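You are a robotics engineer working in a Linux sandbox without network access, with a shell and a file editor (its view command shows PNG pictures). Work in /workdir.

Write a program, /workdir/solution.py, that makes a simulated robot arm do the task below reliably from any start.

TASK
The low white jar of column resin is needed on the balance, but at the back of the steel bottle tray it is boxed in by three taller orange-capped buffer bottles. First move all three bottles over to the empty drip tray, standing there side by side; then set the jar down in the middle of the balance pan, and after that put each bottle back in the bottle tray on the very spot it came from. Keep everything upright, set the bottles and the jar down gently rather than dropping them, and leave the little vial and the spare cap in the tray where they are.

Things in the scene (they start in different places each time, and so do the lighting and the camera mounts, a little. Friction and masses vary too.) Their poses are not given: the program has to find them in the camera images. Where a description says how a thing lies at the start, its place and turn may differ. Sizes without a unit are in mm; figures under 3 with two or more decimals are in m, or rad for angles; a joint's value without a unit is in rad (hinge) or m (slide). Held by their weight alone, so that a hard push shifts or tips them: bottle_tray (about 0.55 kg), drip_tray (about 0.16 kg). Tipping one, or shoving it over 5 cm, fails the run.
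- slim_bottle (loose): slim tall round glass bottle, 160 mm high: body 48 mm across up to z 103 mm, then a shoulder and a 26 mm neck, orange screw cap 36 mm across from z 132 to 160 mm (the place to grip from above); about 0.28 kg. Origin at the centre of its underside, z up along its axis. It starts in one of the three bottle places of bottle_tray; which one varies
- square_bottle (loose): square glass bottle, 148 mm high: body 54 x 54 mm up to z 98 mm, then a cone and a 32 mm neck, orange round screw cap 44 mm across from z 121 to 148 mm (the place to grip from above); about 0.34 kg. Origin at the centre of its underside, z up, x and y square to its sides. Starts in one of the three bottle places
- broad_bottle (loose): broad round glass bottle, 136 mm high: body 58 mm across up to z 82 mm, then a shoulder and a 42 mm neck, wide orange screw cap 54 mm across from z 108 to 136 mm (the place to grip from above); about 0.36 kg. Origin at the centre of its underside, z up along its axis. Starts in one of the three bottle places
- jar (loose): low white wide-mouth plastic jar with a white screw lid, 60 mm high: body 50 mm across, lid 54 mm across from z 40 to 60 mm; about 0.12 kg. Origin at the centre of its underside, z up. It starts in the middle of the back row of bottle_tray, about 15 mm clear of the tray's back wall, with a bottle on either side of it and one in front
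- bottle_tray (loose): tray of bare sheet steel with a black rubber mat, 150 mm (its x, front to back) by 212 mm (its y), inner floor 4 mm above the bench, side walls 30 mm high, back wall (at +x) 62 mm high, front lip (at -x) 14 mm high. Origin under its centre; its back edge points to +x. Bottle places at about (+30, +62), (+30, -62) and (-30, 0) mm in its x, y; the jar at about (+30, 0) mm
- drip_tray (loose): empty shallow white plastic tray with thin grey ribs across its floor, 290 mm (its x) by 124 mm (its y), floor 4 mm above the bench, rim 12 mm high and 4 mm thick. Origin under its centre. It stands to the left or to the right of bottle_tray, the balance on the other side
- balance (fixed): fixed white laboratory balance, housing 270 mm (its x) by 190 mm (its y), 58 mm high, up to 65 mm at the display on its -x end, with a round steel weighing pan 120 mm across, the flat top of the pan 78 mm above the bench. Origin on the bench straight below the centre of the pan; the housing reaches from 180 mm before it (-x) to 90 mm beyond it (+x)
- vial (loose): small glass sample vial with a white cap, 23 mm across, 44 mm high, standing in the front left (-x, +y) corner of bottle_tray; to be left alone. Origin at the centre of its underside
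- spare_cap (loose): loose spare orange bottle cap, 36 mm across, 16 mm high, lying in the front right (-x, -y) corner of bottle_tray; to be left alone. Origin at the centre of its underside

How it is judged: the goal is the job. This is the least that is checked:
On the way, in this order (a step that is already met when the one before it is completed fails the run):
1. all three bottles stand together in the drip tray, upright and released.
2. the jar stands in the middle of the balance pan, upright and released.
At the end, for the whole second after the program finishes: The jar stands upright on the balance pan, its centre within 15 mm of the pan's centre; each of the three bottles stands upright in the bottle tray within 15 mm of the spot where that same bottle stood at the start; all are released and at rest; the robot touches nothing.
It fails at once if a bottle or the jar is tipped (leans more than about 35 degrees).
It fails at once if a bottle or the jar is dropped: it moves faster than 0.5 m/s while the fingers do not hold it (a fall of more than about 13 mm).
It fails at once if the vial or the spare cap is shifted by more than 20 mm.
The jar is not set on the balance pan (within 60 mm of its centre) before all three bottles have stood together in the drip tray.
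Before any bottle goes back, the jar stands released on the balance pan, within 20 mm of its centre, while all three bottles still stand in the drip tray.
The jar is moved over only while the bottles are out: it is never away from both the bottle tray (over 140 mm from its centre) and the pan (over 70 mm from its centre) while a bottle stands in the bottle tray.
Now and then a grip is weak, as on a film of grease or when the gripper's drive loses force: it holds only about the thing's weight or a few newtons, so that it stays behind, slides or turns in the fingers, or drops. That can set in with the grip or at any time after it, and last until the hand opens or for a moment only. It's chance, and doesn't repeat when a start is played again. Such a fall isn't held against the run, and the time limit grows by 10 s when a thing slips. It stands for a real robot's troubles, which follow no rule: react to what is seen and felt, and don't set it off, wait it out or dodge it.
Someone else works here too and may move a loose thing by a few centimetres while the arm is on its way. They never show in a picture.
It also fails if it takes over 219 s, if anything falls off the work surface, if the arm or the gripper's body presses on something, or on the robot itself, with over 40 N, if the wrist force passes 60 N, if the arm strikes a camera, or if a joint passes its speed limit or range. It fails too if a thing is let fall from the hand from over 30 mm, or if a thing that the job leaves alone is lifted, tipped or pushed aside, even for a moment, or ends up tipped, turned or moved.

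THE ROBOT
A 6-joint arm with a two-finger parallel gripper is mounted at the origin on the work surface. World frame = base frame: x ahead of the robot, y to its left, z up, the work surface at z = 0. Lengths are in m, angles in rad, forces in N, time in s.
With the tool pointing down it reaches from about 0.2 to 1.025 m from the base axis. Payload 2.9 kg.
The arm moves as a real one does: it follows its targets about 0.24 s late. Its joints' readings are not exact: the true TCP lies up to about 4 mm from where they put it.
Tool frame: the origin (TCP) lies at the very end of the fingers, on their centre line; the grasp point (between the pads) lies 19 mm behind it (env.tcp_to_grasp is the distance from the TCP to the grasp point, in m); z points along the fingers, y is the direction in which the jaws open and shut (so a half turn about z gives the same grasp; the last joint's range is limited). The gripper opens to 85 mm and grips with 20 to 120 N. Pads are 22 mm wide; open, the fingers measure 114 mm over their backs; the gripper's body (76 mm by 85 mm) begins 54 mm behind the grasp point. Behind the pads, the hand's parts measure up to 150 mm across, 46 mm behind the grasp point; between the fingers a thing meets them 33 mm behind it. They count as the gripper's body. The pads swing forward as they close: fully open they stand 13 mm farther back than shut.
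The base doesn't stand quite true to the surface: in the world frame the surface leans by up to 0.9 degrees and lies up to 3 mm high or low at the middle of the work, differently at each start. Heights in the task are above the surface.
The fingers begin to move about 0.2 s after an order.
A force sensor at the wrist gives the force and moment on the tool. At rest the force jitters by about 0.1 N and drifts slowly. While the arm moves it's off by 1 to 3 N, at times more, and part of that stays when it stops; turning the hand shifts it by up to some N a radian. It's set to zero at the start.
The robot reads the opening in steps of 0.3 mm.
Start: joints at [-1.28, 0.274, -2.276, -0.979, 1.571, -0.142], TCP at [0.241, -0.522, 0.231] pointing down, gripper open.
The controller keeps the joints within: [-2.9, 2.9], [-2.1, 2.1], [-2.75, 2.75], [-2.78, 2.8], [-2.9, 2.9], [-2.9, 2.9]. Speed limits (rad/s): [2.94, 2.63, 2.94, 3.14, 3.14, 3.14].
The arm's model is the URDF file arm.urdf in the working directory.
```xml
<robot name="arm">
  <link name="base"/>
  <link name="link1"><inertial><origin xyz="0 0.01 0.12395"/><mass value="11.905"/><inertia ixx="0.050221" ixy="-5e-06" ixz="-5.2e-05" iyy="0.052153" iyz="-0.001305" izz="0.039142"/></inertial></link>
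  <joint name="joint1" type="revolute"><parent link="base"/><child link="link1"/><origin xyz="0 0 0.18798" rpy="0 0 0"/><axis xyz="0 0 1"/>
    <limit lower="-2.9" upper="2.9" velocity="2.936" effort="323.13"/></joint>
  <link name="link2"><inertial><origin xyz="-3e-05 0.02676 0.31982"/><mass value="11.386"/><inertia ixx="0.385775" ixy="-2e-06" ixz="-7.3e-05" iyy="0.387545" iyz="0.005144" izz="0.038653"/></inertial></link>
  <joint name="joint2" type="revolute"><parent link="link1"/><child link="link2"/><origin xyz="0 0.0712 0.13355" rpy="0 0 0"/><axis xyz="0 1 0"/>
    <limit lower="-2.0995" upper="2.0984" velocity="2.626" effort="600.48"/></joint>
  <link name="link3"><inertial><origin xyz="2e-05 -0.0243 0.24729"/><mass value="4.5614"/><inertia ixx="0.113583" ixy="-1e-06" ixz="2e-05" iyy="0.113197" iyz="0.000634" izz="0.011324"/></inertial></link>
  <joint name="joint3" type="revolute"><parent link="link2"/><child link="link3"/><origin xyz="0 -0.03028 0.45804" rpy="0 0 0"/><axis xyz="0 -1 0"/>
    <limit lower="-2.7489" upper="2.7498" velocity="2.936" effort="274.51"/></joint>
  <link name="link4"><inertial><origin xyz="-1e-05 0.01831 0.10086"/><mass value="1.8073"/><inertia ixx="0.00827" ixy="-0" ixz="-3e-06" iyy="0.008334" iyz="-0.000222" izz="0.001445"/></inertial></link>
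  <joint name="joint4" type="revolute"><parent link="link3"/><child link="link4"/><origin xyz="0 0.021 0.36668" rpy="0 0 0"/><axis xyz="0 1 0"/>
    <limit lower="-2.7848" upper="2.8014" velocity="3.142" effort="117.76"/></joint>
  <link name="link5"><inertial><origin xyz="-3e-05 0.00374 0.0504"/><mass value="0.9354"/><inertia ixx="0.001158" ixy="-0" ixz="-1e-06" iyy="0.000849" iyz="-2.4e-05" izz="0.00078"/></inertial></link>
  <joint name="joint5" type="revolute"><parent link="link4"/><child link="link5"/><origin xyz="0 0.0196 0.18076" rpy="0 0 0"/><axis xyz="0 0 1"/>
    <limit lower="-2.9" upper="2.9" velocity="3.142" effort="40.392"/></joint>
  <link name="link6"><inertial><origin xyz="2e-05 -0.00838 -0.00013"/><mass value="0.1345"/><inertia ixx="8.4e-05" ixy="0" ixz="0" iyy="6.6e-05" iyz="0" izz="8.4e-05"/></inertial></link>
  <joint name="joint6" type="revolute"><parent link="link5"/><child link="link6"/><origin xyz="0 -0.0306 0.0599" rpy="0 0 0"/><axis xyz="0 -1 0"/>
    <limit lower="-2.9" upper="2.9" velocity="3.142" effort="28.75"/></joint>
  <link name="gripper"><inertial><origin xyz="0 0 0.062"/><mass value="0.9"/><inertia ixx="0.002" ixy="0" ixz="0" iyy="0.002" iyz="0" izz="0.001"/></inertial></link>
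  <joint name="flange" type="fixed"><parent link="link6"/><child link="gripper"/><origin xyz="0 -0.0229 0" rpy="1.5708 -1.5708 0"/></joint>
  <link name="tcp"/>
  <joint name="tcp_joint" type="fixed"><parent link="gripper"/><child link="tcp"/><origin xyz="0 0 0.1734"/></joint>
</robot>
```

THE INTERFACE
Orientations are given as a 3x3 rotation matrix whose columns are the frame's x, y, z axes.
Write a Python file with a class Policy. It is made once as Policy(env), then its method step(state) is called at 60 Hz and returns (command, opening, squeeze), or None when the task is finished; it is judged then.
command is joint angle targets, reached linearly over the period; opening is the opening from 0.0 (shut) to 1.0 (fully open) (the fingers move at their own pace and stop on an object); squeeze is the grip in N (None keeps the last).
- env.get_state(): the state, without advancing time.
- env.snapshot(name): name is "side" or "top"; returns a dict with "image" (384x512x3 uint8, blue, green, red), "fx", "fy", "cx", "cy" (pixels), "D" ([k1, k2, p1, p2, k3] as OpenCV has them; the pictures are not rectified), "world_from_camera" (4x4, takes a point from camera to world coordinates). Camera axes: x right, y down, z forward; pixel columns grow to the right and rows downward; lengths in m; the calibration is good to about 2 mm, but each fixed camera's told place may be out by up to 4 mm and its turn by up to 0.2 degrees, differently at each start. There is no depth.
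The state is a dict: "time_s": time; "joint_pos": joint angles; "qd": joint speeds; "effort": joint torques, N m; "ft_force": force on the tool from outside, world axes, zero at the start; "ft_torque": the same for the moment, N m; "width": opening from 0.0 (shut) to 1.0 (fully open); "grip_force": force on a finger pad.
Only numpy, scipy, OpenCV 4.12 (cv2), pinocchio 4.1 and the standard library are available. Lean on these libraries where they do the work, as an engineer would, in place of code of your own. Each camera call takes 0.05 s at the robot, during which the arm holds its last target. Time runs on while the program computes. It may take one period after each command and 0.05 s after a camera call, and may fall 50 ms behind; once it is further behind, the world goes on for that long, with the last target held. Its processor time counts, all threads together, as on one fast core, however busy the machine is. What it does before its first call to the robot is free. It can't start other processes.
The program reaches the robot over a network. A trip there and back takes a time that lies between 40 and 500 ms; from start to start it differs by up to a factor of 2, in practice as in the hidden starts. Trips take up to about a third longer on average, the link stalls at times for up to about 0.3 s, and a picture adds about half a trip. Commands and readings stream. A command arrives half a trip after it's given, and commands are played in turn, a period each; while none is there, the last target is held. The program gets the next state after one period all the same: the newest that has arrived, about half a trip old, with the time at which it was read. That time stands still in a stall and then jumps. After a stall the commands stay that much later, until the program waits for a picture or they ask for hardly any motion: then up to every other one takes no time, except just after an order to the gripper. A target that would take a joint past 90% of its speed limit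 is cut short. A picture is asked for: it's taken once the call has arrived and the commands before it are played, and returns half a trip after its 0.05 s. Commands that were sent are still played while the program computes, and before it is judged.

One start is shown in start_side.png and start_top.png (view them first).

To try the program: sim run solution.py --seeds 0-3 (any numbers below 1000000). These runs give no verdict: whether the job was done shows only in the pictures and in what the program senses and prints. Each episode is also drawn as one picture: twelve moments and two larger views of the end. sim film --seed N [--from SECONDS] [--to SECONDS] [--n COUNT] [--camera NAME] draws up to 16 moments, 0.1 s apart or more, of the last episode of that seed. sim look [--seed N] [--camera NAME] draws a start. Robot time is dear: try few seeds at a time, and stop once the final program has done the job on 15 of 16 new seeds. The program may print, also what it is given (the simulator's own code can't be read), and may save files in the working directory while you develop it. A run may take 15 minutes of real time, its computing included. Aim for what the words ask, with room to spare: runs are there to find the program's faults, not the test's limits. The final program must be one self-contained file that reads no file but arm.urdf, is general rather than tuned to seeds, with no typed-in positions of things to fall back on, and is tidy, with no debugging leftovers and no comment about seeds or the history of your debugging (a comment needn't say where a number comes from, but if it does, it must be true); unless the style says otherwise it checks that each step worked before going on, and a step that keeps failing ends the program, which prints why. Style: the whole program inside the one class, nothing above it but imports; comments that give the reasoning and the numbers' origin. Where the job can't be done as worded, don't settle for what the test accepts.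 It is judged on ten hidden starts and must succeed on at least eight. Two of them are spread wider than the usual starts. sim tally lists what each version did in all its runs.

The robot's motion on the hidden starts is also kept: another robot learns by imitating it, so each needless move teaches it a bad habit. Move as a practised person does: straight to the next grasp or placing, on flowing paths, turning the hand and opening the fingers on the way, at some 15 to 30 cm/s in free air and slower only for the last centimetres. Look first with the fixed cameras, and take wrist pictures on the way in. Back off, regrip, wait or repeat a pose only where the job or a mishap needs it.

View /workdir/start_side.png

View /workdir/start_top.png

```bash
cd /workdir; ls -la; sim --help; sim run --help; sim look --help; nproc; python3 -c "import cv2,scipy,pinocchio,sys;print(sys.version,scipy.__version__)"; cat arm.urdf | head -50
```

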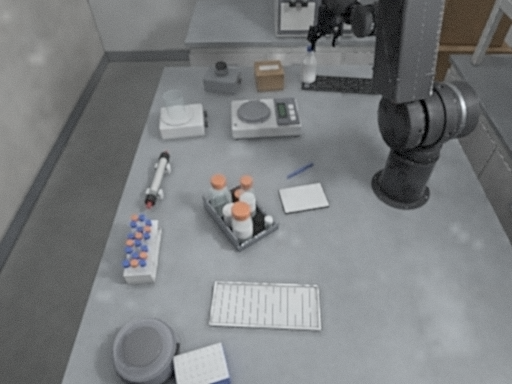

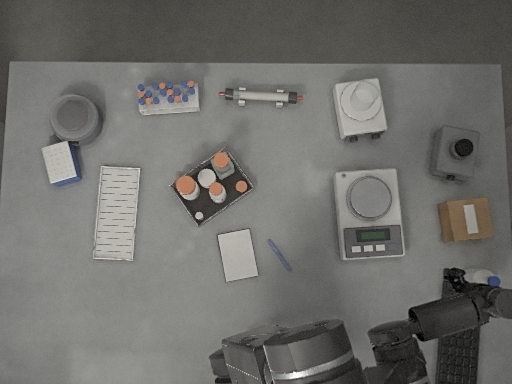

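```text
total 532
drwxr-xr-x  3 agent agent   4096 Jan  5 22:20 .
drwxr-xr-x 23 root  root    4096 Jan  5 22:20 ..
-rw-r--r--  1 agent agent   3059 Jan  1  1970 arm.urdf
drwxr-xr-x  2 agent agent   4096 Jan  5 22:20 pics
-rw-r--r--  1 agent agent 263484 Jan  1  1970 start_side.png
-rw-r--r--  1 agent agent 259342 Jan  1  1970 start_top.png
usage: sim [-h] {run,look,film,tally} ...

positional arguments:
  {run,look,film,tally}

options:
  -h, --help            show this help message and exit
usage: sim run [-h] [--seeds SEEDS] [--film] program

positional arguments:
  program

options:
  -h, --help     show this help message and exit
  --seeds SEEDS
  --film
usage: sim look [-h] [--seed SEED] [--camera CAMERA]

options:
  -h, --help       show this help message and exit
  --seed SEED
  --camera CAMERA
4
3.13.15 (main, Aug  5 2026, 12:25:43) [GCC 15.3.0] 1.16.1
<robot name="arm">
  <link name="base"/>
  <link name="link1"><inertial><origin xyz="0 0.01 0.12395"/><mass value="11.905"/><inertia ixx="0.050221" ixy="-5e-06" ixz="-5.2e-05" iyy="0.052153" iyz="-0.001305" izz="0.039142"/></inertial></link>
  <joint name="joint1" type="revolute"><parent link="base"/><child link="link1"/><origin xyz="0 0 0.18798" rpy="0 0 0"/><axis xyz="0 0 1"/>
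    <limit lower="-2.9" upper="2.9" velocity="2.936" effort="323.13"/></joint>
  <link name="link2"><inertial><origin xyz="-3e-05 0.02676 0.31982"/><mass value="11.386"/><inertia ixx="0.385775" ixy="-2e-06" ixz="-7.3e-05" iyy="0.387545" iyz="0.005144" izz="0.038653"/></inertial></link>
  <joint name="joint2" type="revolute"><parent link="link1"/><child link="link2"/><origin xyz="0 0.0712 0.13355" rpy="0 0 0"/><axis xyz="0 1 0"/>
    <limit lower="-2.0995" upper="2.0984" velocity="2.626" effort="600.48"/></joint>
  <link name="link3"><inertial><origin xyz="2e-05 -0.0243 0.24729"/><mass value="4.5614"/><inertia ixx="0.113583" ixy="-1e-06" ixz="2e-05" iyy="0.113197" iyz="0.000634" izz="0.011324"/></inertial></link>
  <joint name="joint3" type="revolute"><parent link="link2"/><child link="link3"/><origin xyz="0 -0.03028 0.45804" rpy="0 0 0"/><axis xyz="0 -1 0"/>
    <limit lower="-2.7489" upper="2.7498" velocity="2.936" effort="274.51"/></joint>
  <link name="link4"><inertial><origin xyz="-1e-05 0.01831 0.10086"/><mass value="1.8073"/><inertia ixx="0.00827" ixy="-0" ixz="-3e-06" iyy="0.008334" iyz="-0.000222" izz="0.001445"/></inertial></link>
  <joint name="joint4" type="revolute"><parent link="link3"/><child link="link4"/><origin xyz="0 0.021 0.36668" rpy="0 0 0"/><axis xyz="0 1 0"/>
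    <limit lower="-2.7848" upper="2.8014" velocity="3.142" effort="117.76"/></joint>
  <link name="link5"><inertial><origin xyz="-3e-05 0.00374 0.0504"/><mass value="0.9354"/><inertia ixx="0.001158" ixy="-0" ixz="-1e-06" iyy="0.000849" iyz="-2.4e-05" izz="0.00078"/></inertial></link>
  <joint name="joint5" type="revolute"><parent link="link4"/><child link="link5"/><origin xyz="0 0.0196 0.18076" rpy="0 0 0"/><axis xyz="0 0 1"/>
    <limit lower="-2.9" upper="2.9" velocity="3.142" effort="40.392"/></joint>
  <link name="link6"><inertial><origin xyz="2e-05 -0.00838 -0.00013"/><mass value="0.1345"/><inertia ixx="8.4e-05" ixy="0" ixz="0" iyy="6.6e-05" iyz="0" izz="8.4e-05"/></inertial></link>
  <joint name="joint6" type="revolute"><parent link="link5"/><child link="link6"/><origin xyz="0 -0.0306 0.0599" rpy="0 0 0"/><axis xyz="0 -1 0"/>
    <limit lower="-2.9" upper="2.9" velocity="3.142" effort="28.75"/></joint>
  <link name="gripper"><inertial><origin xyz="0 0 0.062"/><mass value="0.9"/><inertia ixx="0.002" ixy="0" ixz="0" iyy="0.002" iyz="0" izz="0.001"/></inertial></link>
  <joint name="flange" type="fixed"><parent link="link6"/><child link="gripper"/><origin xyz="0 -0.0229 0" rpy="1.5708 -1.5708 0"/></joint>
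  <link name="tcp"/>
  <joint name="tcp_joint" type="fixed"><parent link="gripper"/><child link="tcp"/><origin xyz="0 0 0.1734"/></joint>
</robot>
```

```bash
cd /workdir; mkdir -p data; cat > grab.py <<'E'
import numpy as np, pickle, time, os
class Policy:
    def __init__(s, env):
        s.env=env
        print([a for a in dir(env) if not a.startswith('_')], env.tcp_to_grasp)
    def step(s, st):
        d={'st':st}
        for n in ('top','side','top2','side2'):
            d[n]=s.env.snapshot(n.rstrip('2')); print(s.env.get_state()['time_s'])
        k=len(os.listdir('data'))
        pickle.dump(d,open('data/g_%d.pkl'%int(abs(d['top']['world_from_camera'][0,3])*1e6),'wb'))
        print(st, {k:v for k,v in d['top'].items() if k!='image'},{k:v for k,v in d['side'].items() if k!='image'})
        return None
E
time sim run grab.py --seeds 0-1; ls data pics; sim look --seed 2; sim film --help
```

```text
seed 0: ran (3.27 s)
  peaks (forces smoothed over 0.04 s; joint_speed as a share of its limit): {'wrist_N': 0.02, 'joint_speed': 0.0}
  printed:
    ['IKError', 'get_state', 'snapshot', 'tcp_to_grasp'] 0.0187
    0.3417
    0.8667
    1.3167
    1.8333
    {'time_s': 0.0, 'joint_pos': array([-1.28032591,  0.2742743 , -2.27613745, -0.97845738,  1.5708001 ,
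           -0.14237744]), 'qd': array([ 5.42680743e-04, -3.61087147e-04, -1.07295246e-03, -1.02536669e-03,
           -1.03016369e-03, -4.73137318e-05]), 'effort': array([-1.86964115e-01, -3.93843020e+01,  2.02383559e+01, -6.37932441e+00,
           -4.85792599e-03,  9.20727838e-03]), 'ft_force': array([0., 0., 0.]), 'ft_torque': array([-4.22393036e-05, -5.94320496e-04,  3.59510649e-04]), 'grip_force': 0.0, 'width': 0.9996955503512881} {'fx': 512.326678480499, 'fy': 512.326678480499, 'cx': 246.44192532744972, 'cy': 197.49202505311698, 'D': array([0.0124013, 0.       , 0.       , 0.       , 0.       ]), 'world_from_camera': array([[-0.00590262, -0.98969861,  0.14304479,  0.28332037],
           [-0.9999557 ,  0.00689051,  0.00641182, -0.01063437],
           [-0.00733143, -0.14300061, -0.98969545,  1.59298821],
           [ 0.        ,  0.        ,  0.        ,  1.        ]])} {'fx': 377.54802835549617, 'fy': 377.54802835549617, 'cx': 258.6962114011278, 'cy': 182.92726373928667, 'D': array([-0.02420557,  0.        ,  0.        ,  0.        ,  0.        ]), 'world_from_camera': array([[-0.99663677, -0.06898025,  0.0442365 ,  0.45269458],
           [-0.08087477,  0.7409797 , -0.6666396 ,  0.85487111],
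           [ 0.01320662, -0.66797516, -0.74406638,  0.99331925],
           [ 0.        ,  0.        ,  0.        ,  1.        ]])}
seed 1: ran (2.6 s)
  peaks (forces smoothed over 0.04 s; joint_speed as a share of its limit): {'wrist_N': 0.03, 'joint_speed': 0.0}
  printed:
    ['IKError', 'get_state', 'snapshot', 'tcp_to_grasp'] 0.0187
    0.2417
    0.5417
    0.85
    1.175
    {'time_s': 0.0, 'joint_pos': array([-1.28030149,  0.2743093 , -2.2761849 , -0.97849362,  1.57080864,
           -0.1422819 ]), 'qd': array([-0.00018303,  0.0001988 , -0.00106533, -0.00041647,  0.00104181,
            0.00105455]), 'effort': array([ 4.74178117e-01, -4.96847246e+01,  2.01333444e+01, -8.58991481e+00,
            3.42644610e-02,  2.14056149e-02]), 'ft_force': array([0., 0., 0.]), 'ft_torque': array([0.00688851, 0.00459208, 0.00259567]), 'grip_force': 0.0, 'width': 0.9996955503512881} {'fx': 512.326678480499, 'fy': 512.326678480499, 'cx': 246.44192532744972, 'cy': 197.49202505311698, 'D': array([0.0124013, 0.       , 0.       , 0.       , 0.       ]), 'world_from_camera': array([[-2.00835512e-02, -9.90366094e-01,  1.37009677e-01,
             2.87933679e-01],
           [-9.99795081e-01,  2.02420535e-02, -2.36422992e-04,
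             1.38107146e-02],
           [-2.53921189e-03, -1.36986349e-01, -9.90569681e-01,
             1.61567011e+00],
           [ 0.00000000e+00,  0.00000000e+00,  0.00000000e+00,
             1.00000000e+00]])} {'fx': 377.54802835549617, 'fy': 377.54802835549617, 'cx': 258.6962114011278, 'cy': 182.92726373928667, 'D': array([-0.02420557,  0.        ,  0.        ,  0.        ,  0.        ]), 'world_from_camera': array([[-0.99894076, -0.03254362,  0.03253106,  0.46434242],
           [-0.04595386,  0.74191824, -0.66891373,  0.87849178],
           [-0.00236651, -0.66970011, -0.74262787,  0.99741608],
           [ 0.        ,  0.        ,  0.        ,  1.        ]])}
2 run
data:
g_283320.pkl
g_287933.pkl

pics:
picture: /workdir/pics/look_1.png
usage: sim film [-h] [--seed SEED] [--from START] [--to STOP] [--n N]
                [--camera CAMERA]

options:
  -h, --help       show this help message and exit
  --seed SEED
  --from START
  --to STOP
  --n N
  --camera CAMERA

real	0m6.345s
user	0m0.031s
sys	0m0.013s
```

```bash
cd /workdir; rm data/*; cat > grab.py <<'E'
import numpy as np, pickle, time, os
class Policy:
    def __init__(s, env):
        s.env=env
    def step(s, st):
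        d={'st':st}
        for n in ('top','side'):
            d[n]=s.env.snapshot(n.rstrip('2'))
        pickle.dump(d,open('data/new.pkl','wb'))
        print(s.env.get_state()['time_s'])
        return None
E
for i in $(seq 0 23); do sim run grab.py --seeds $i | head -4 | tr '\n' ' ' | cut -c1-30; mv data/new.pkl data/s$i.pkl; done
cat > mont.py <<'E'
import pickle,cv2,numpy as np
for cam in ('top','side'):
  for k in (0,1):
    ims=[pickle.load(open(f'data/s{i+12*k}.pkl','rb'))[cam]['image'] for i in range(12)]
    cv2.imwrite(f'pics/m_{cam}{k}.png',np.vstack([np.hstack(ims[r*3:r*3+3]) for r in range(4)]))
E
python3 mont.py; ls pics
```

View /workdir/pics/look_1.png

View /workdir/pics/m_top0.png

View /workdir/pics/m_top1.png

View /workdir/pics/m_side0.png

```text
seed 0: ran (2.31 s)   peaks (
seed 1: ran (1.96 s)   peaks (
seed 2: ran (2.02 s)   peaks (
seed 3: ran (1.97 s)   peaks (
seed 4: ran (2.07 s)   peaks (
seed 5: ran (2.11 s)   peaks (
seed 6: ran (2.28 s)   peaks (
seed 7: ran (2.03 s)   peaks (
seed 8: ran (2.38 s)   peaks (
seed 9: ran (2.25 s)   peaks (
seed 10: ran (2.02 s)   peaks 
seed 11: ran (2.34 s)   peaks 
seed 12: ran (2.25 s)   peaks 
seed 13: ran (2.0 s)   peaks (
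seed 14: ran (2.34 s)   peaks 
seed 15: ran (2.0 s)   peaks (
seed 16: ran (2.33 s)   peaks 
seed 17: ran (2.37 s)   peaks 
seed 18: ran (2.46 s)   peaks 
seed 19: ran (2.33 s)   peaks 
seed 20: ran (2.14 s)   peaks 
seed 21: ran (2.02 s)   peaks 
seed 22: ran (2.36 s)   peaks 
seed 23: ran (2.01 s)   peaks 
look_1.png
m_side0.png
m_side1.png
m_top0.png
m_top1.png
```

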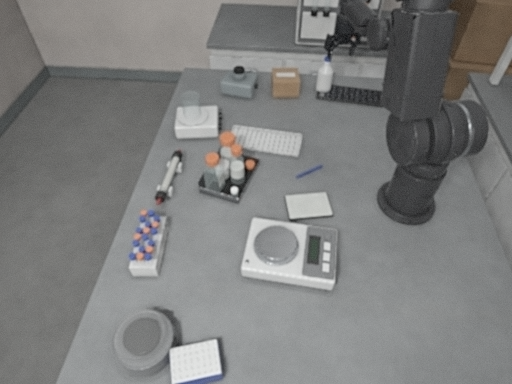

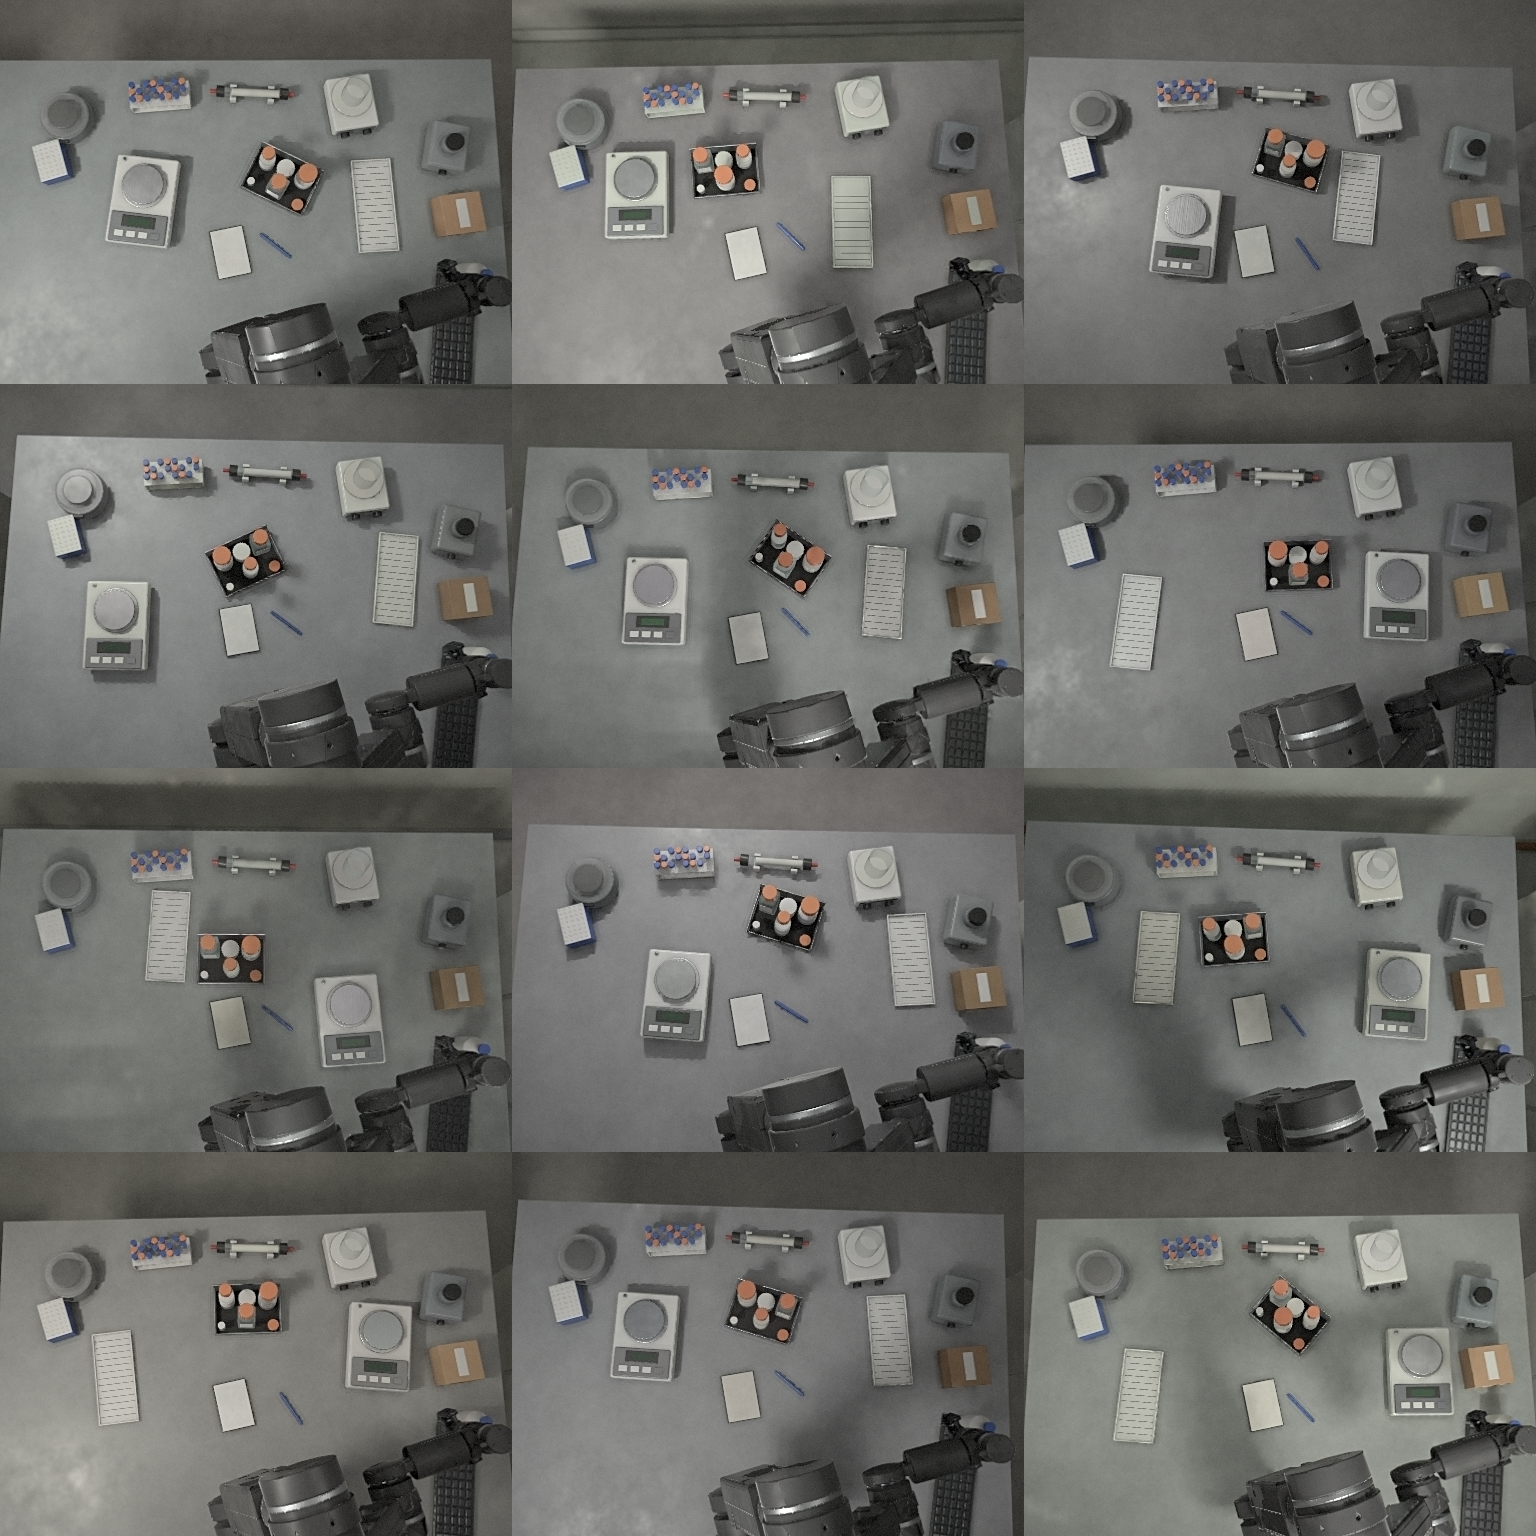

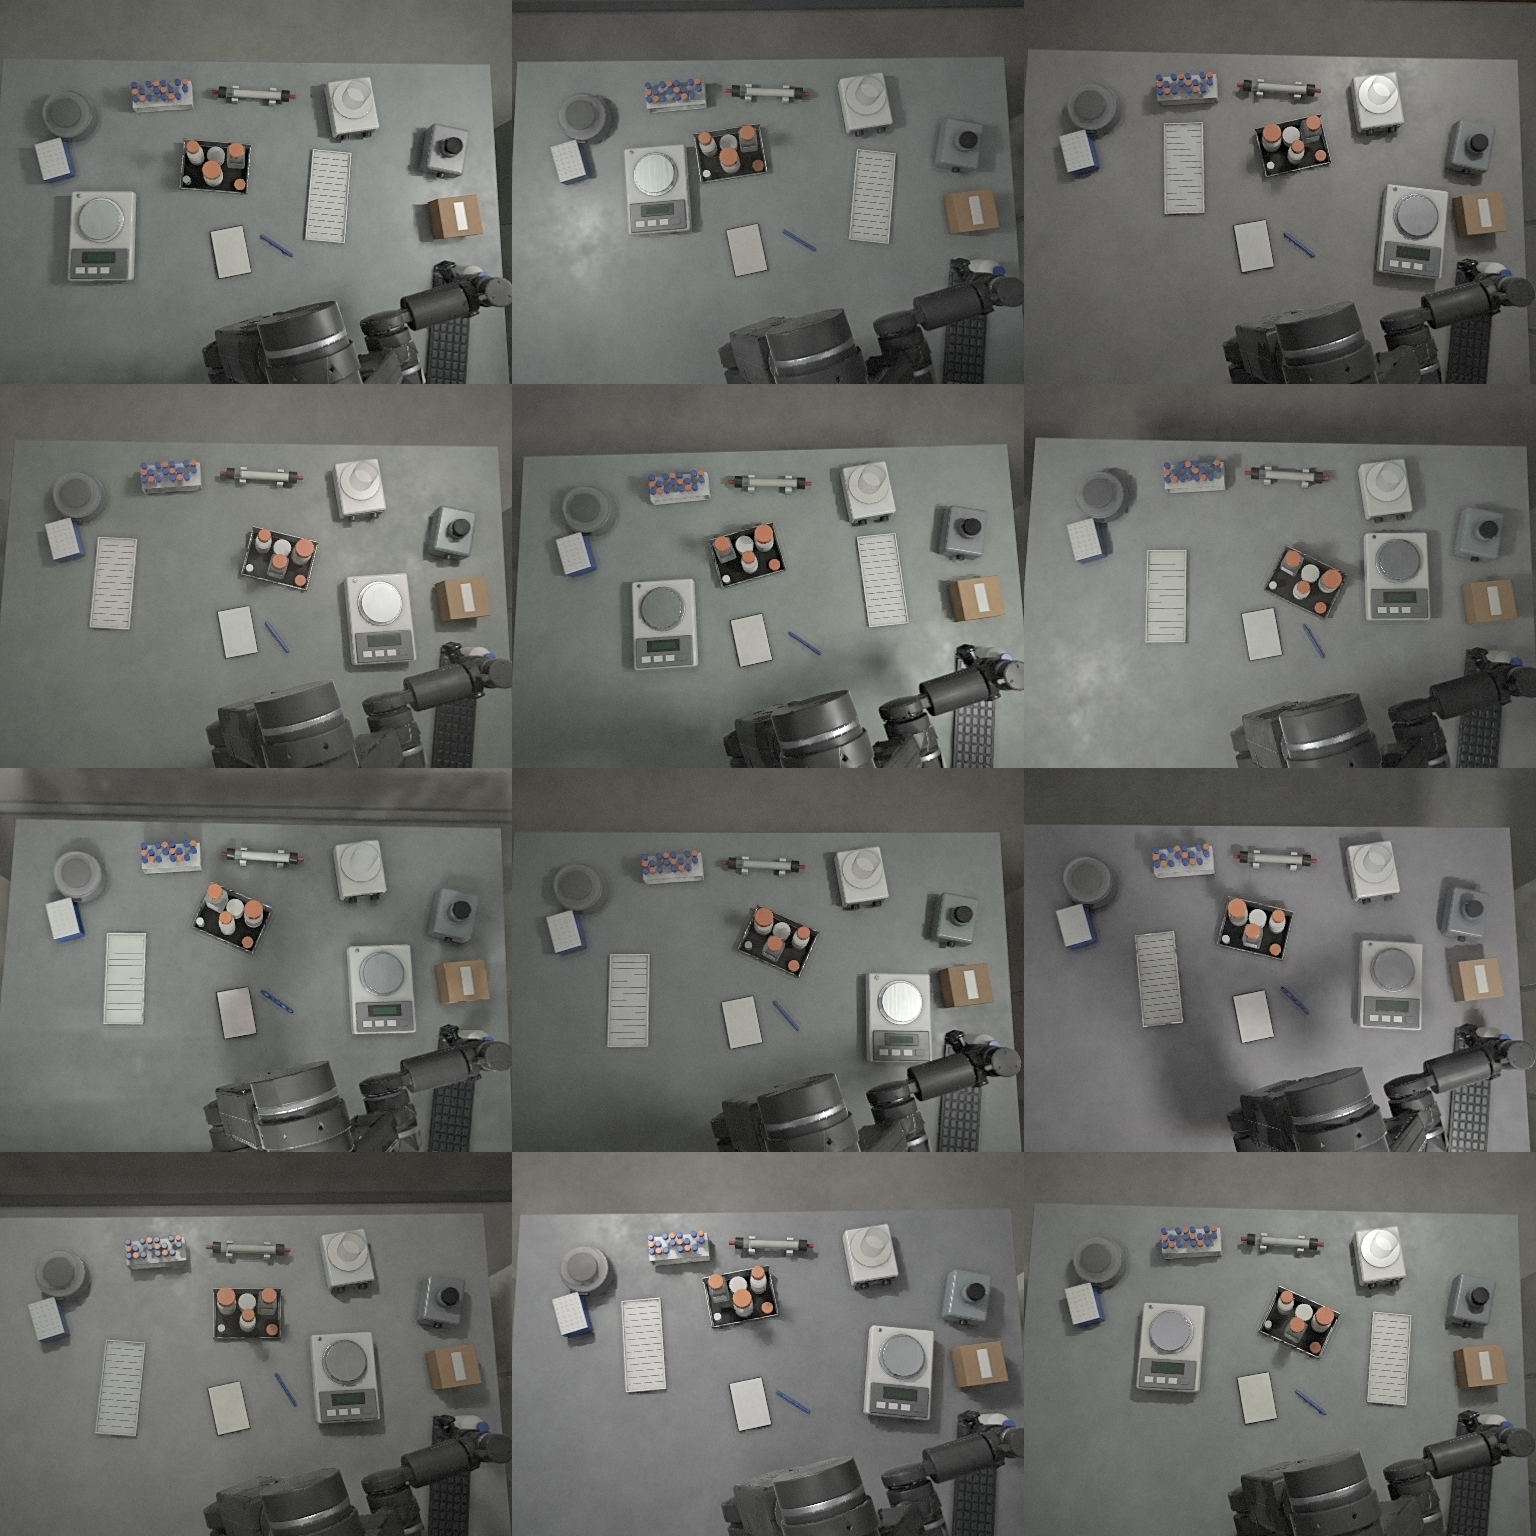

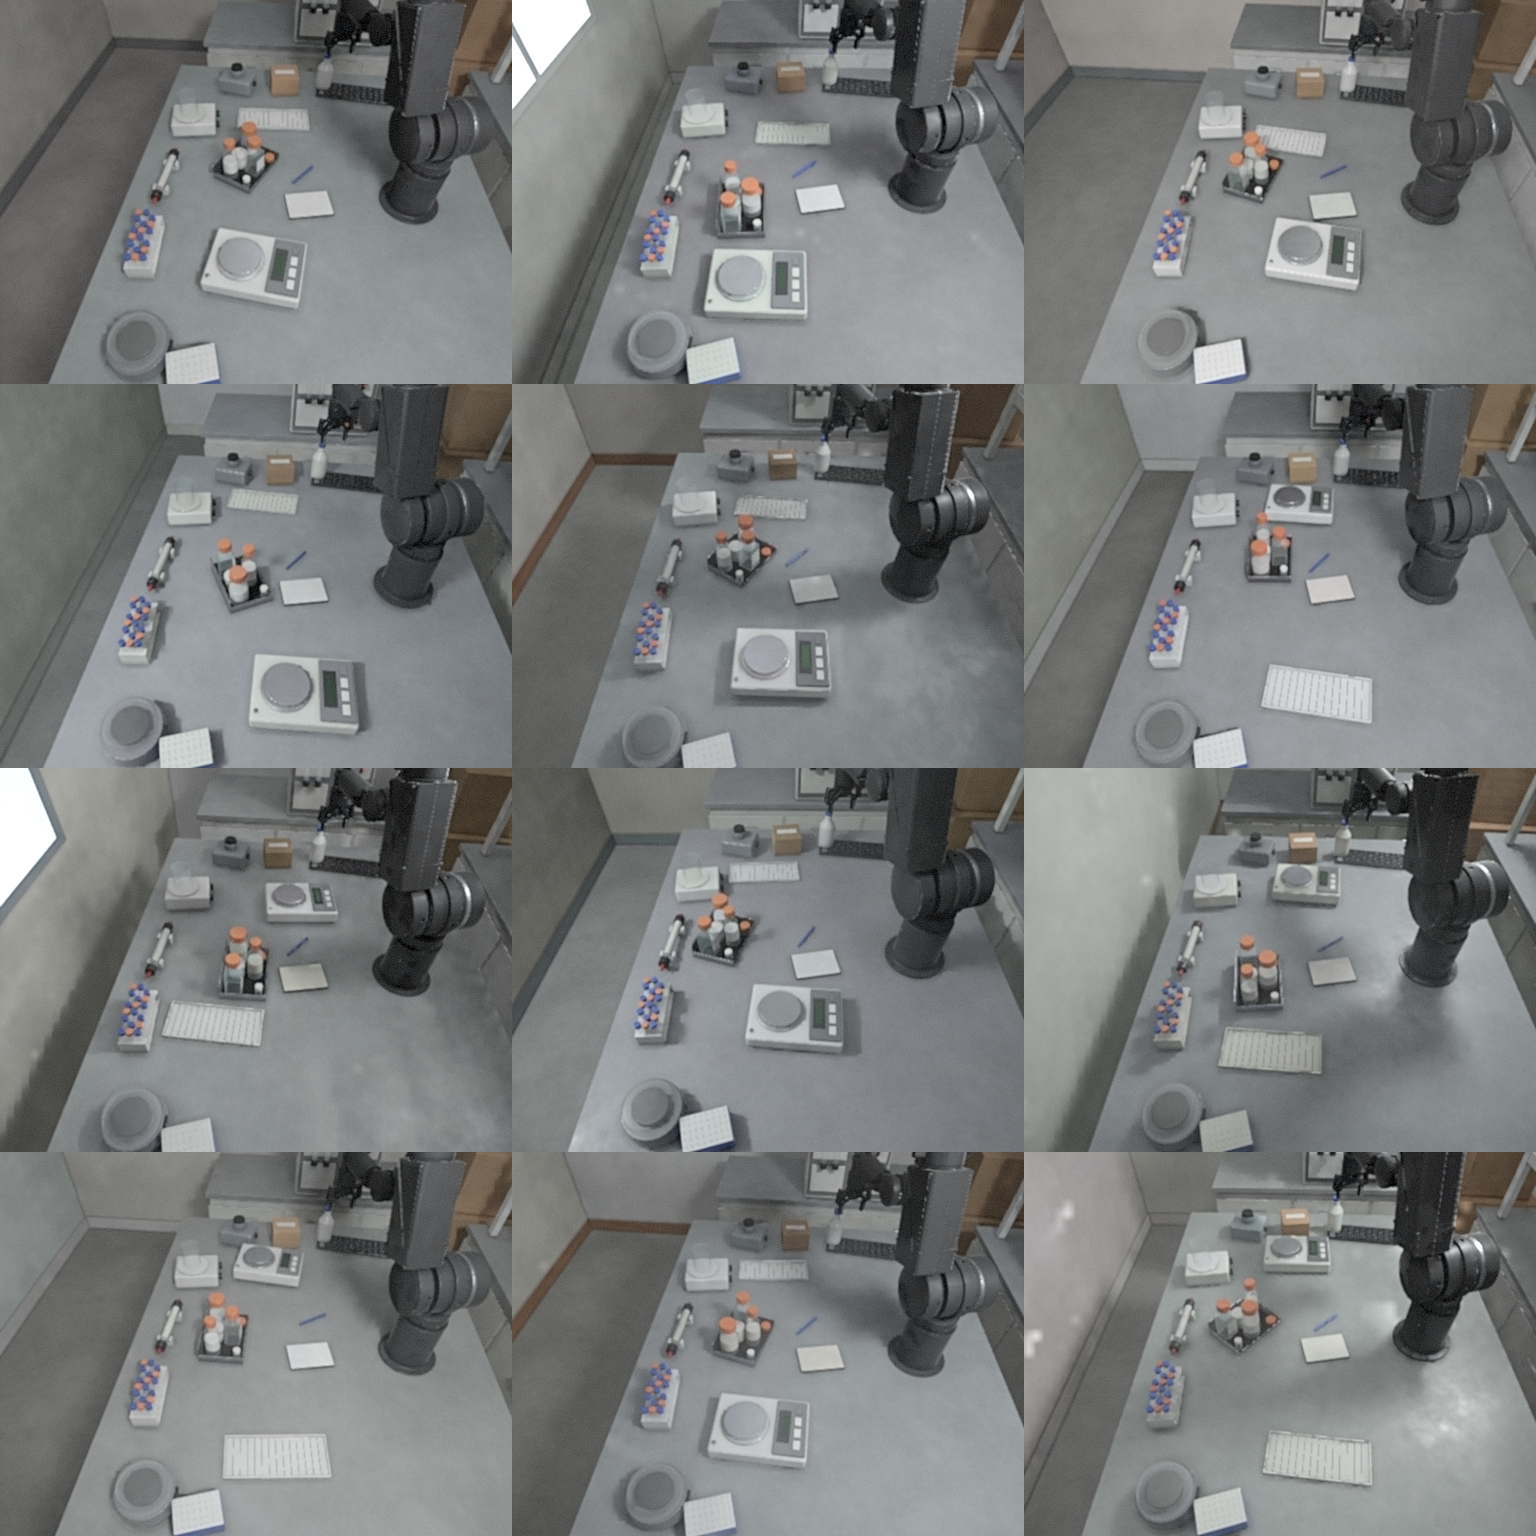

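```bash
cd /workdir; cat > lib.py <<'E'
import pickle,cv2,numpy as np
def load(i): return pickle.load(open(f'data/s{i}.pkl','rb'))
def proj(s,P):
    T=np.linalg.inv(s['world_from_camera']); p=P@T[:3,:3].T+T[:3,3]; n=p[...,:2]/p[...,2:]
    n=n*(1+s['D'][0]*(n**2).sum(-1,keepdims=True)); return n*[s['fx'],s['fy']]+[s['cx'],s['cy']]
def ortho(s,z,x0,x1,y0,y1,r):
    X,Y=np.meshgrid(np.arange(x1,x0,-r),np.arange(y1,y0,-r),indexing='ij')
    uv=proj(s,np.dstack([X,Y,X*0+z])).astype(np.float32)
    return cv2.remap(s['image'],uv,None,cv2.INTER_CUBIC)
E
python3 -c "
from lib import *
rows=[]
for i,(a,b),(c,d) in [(0,(282,178),(245,158)),(11,(266,162),(222,165)),(13,(222,152),(225,200))]:
    D=load(i); rows.append(np.hstack([cv2.resize(D[k]['image'][v-48:v+48,u-52:u+52],None,fx=6,fy=6,interpolation=cv2.INTER_NEAREST) for k,u,v in (('top',a,b),('side',c,d))]))
cv2.imwrite('pics/z.png',np.vstack(rows))
cv2.imwrite('pics/z2.png',np.vstack([ortho(load(i)['top'],0.065,0.15,0.9,-0.7,0.7,0.001) for i in (1,19)]))
"
```

View /workdir/pics/z.png

View /workdir/pics/z2.png

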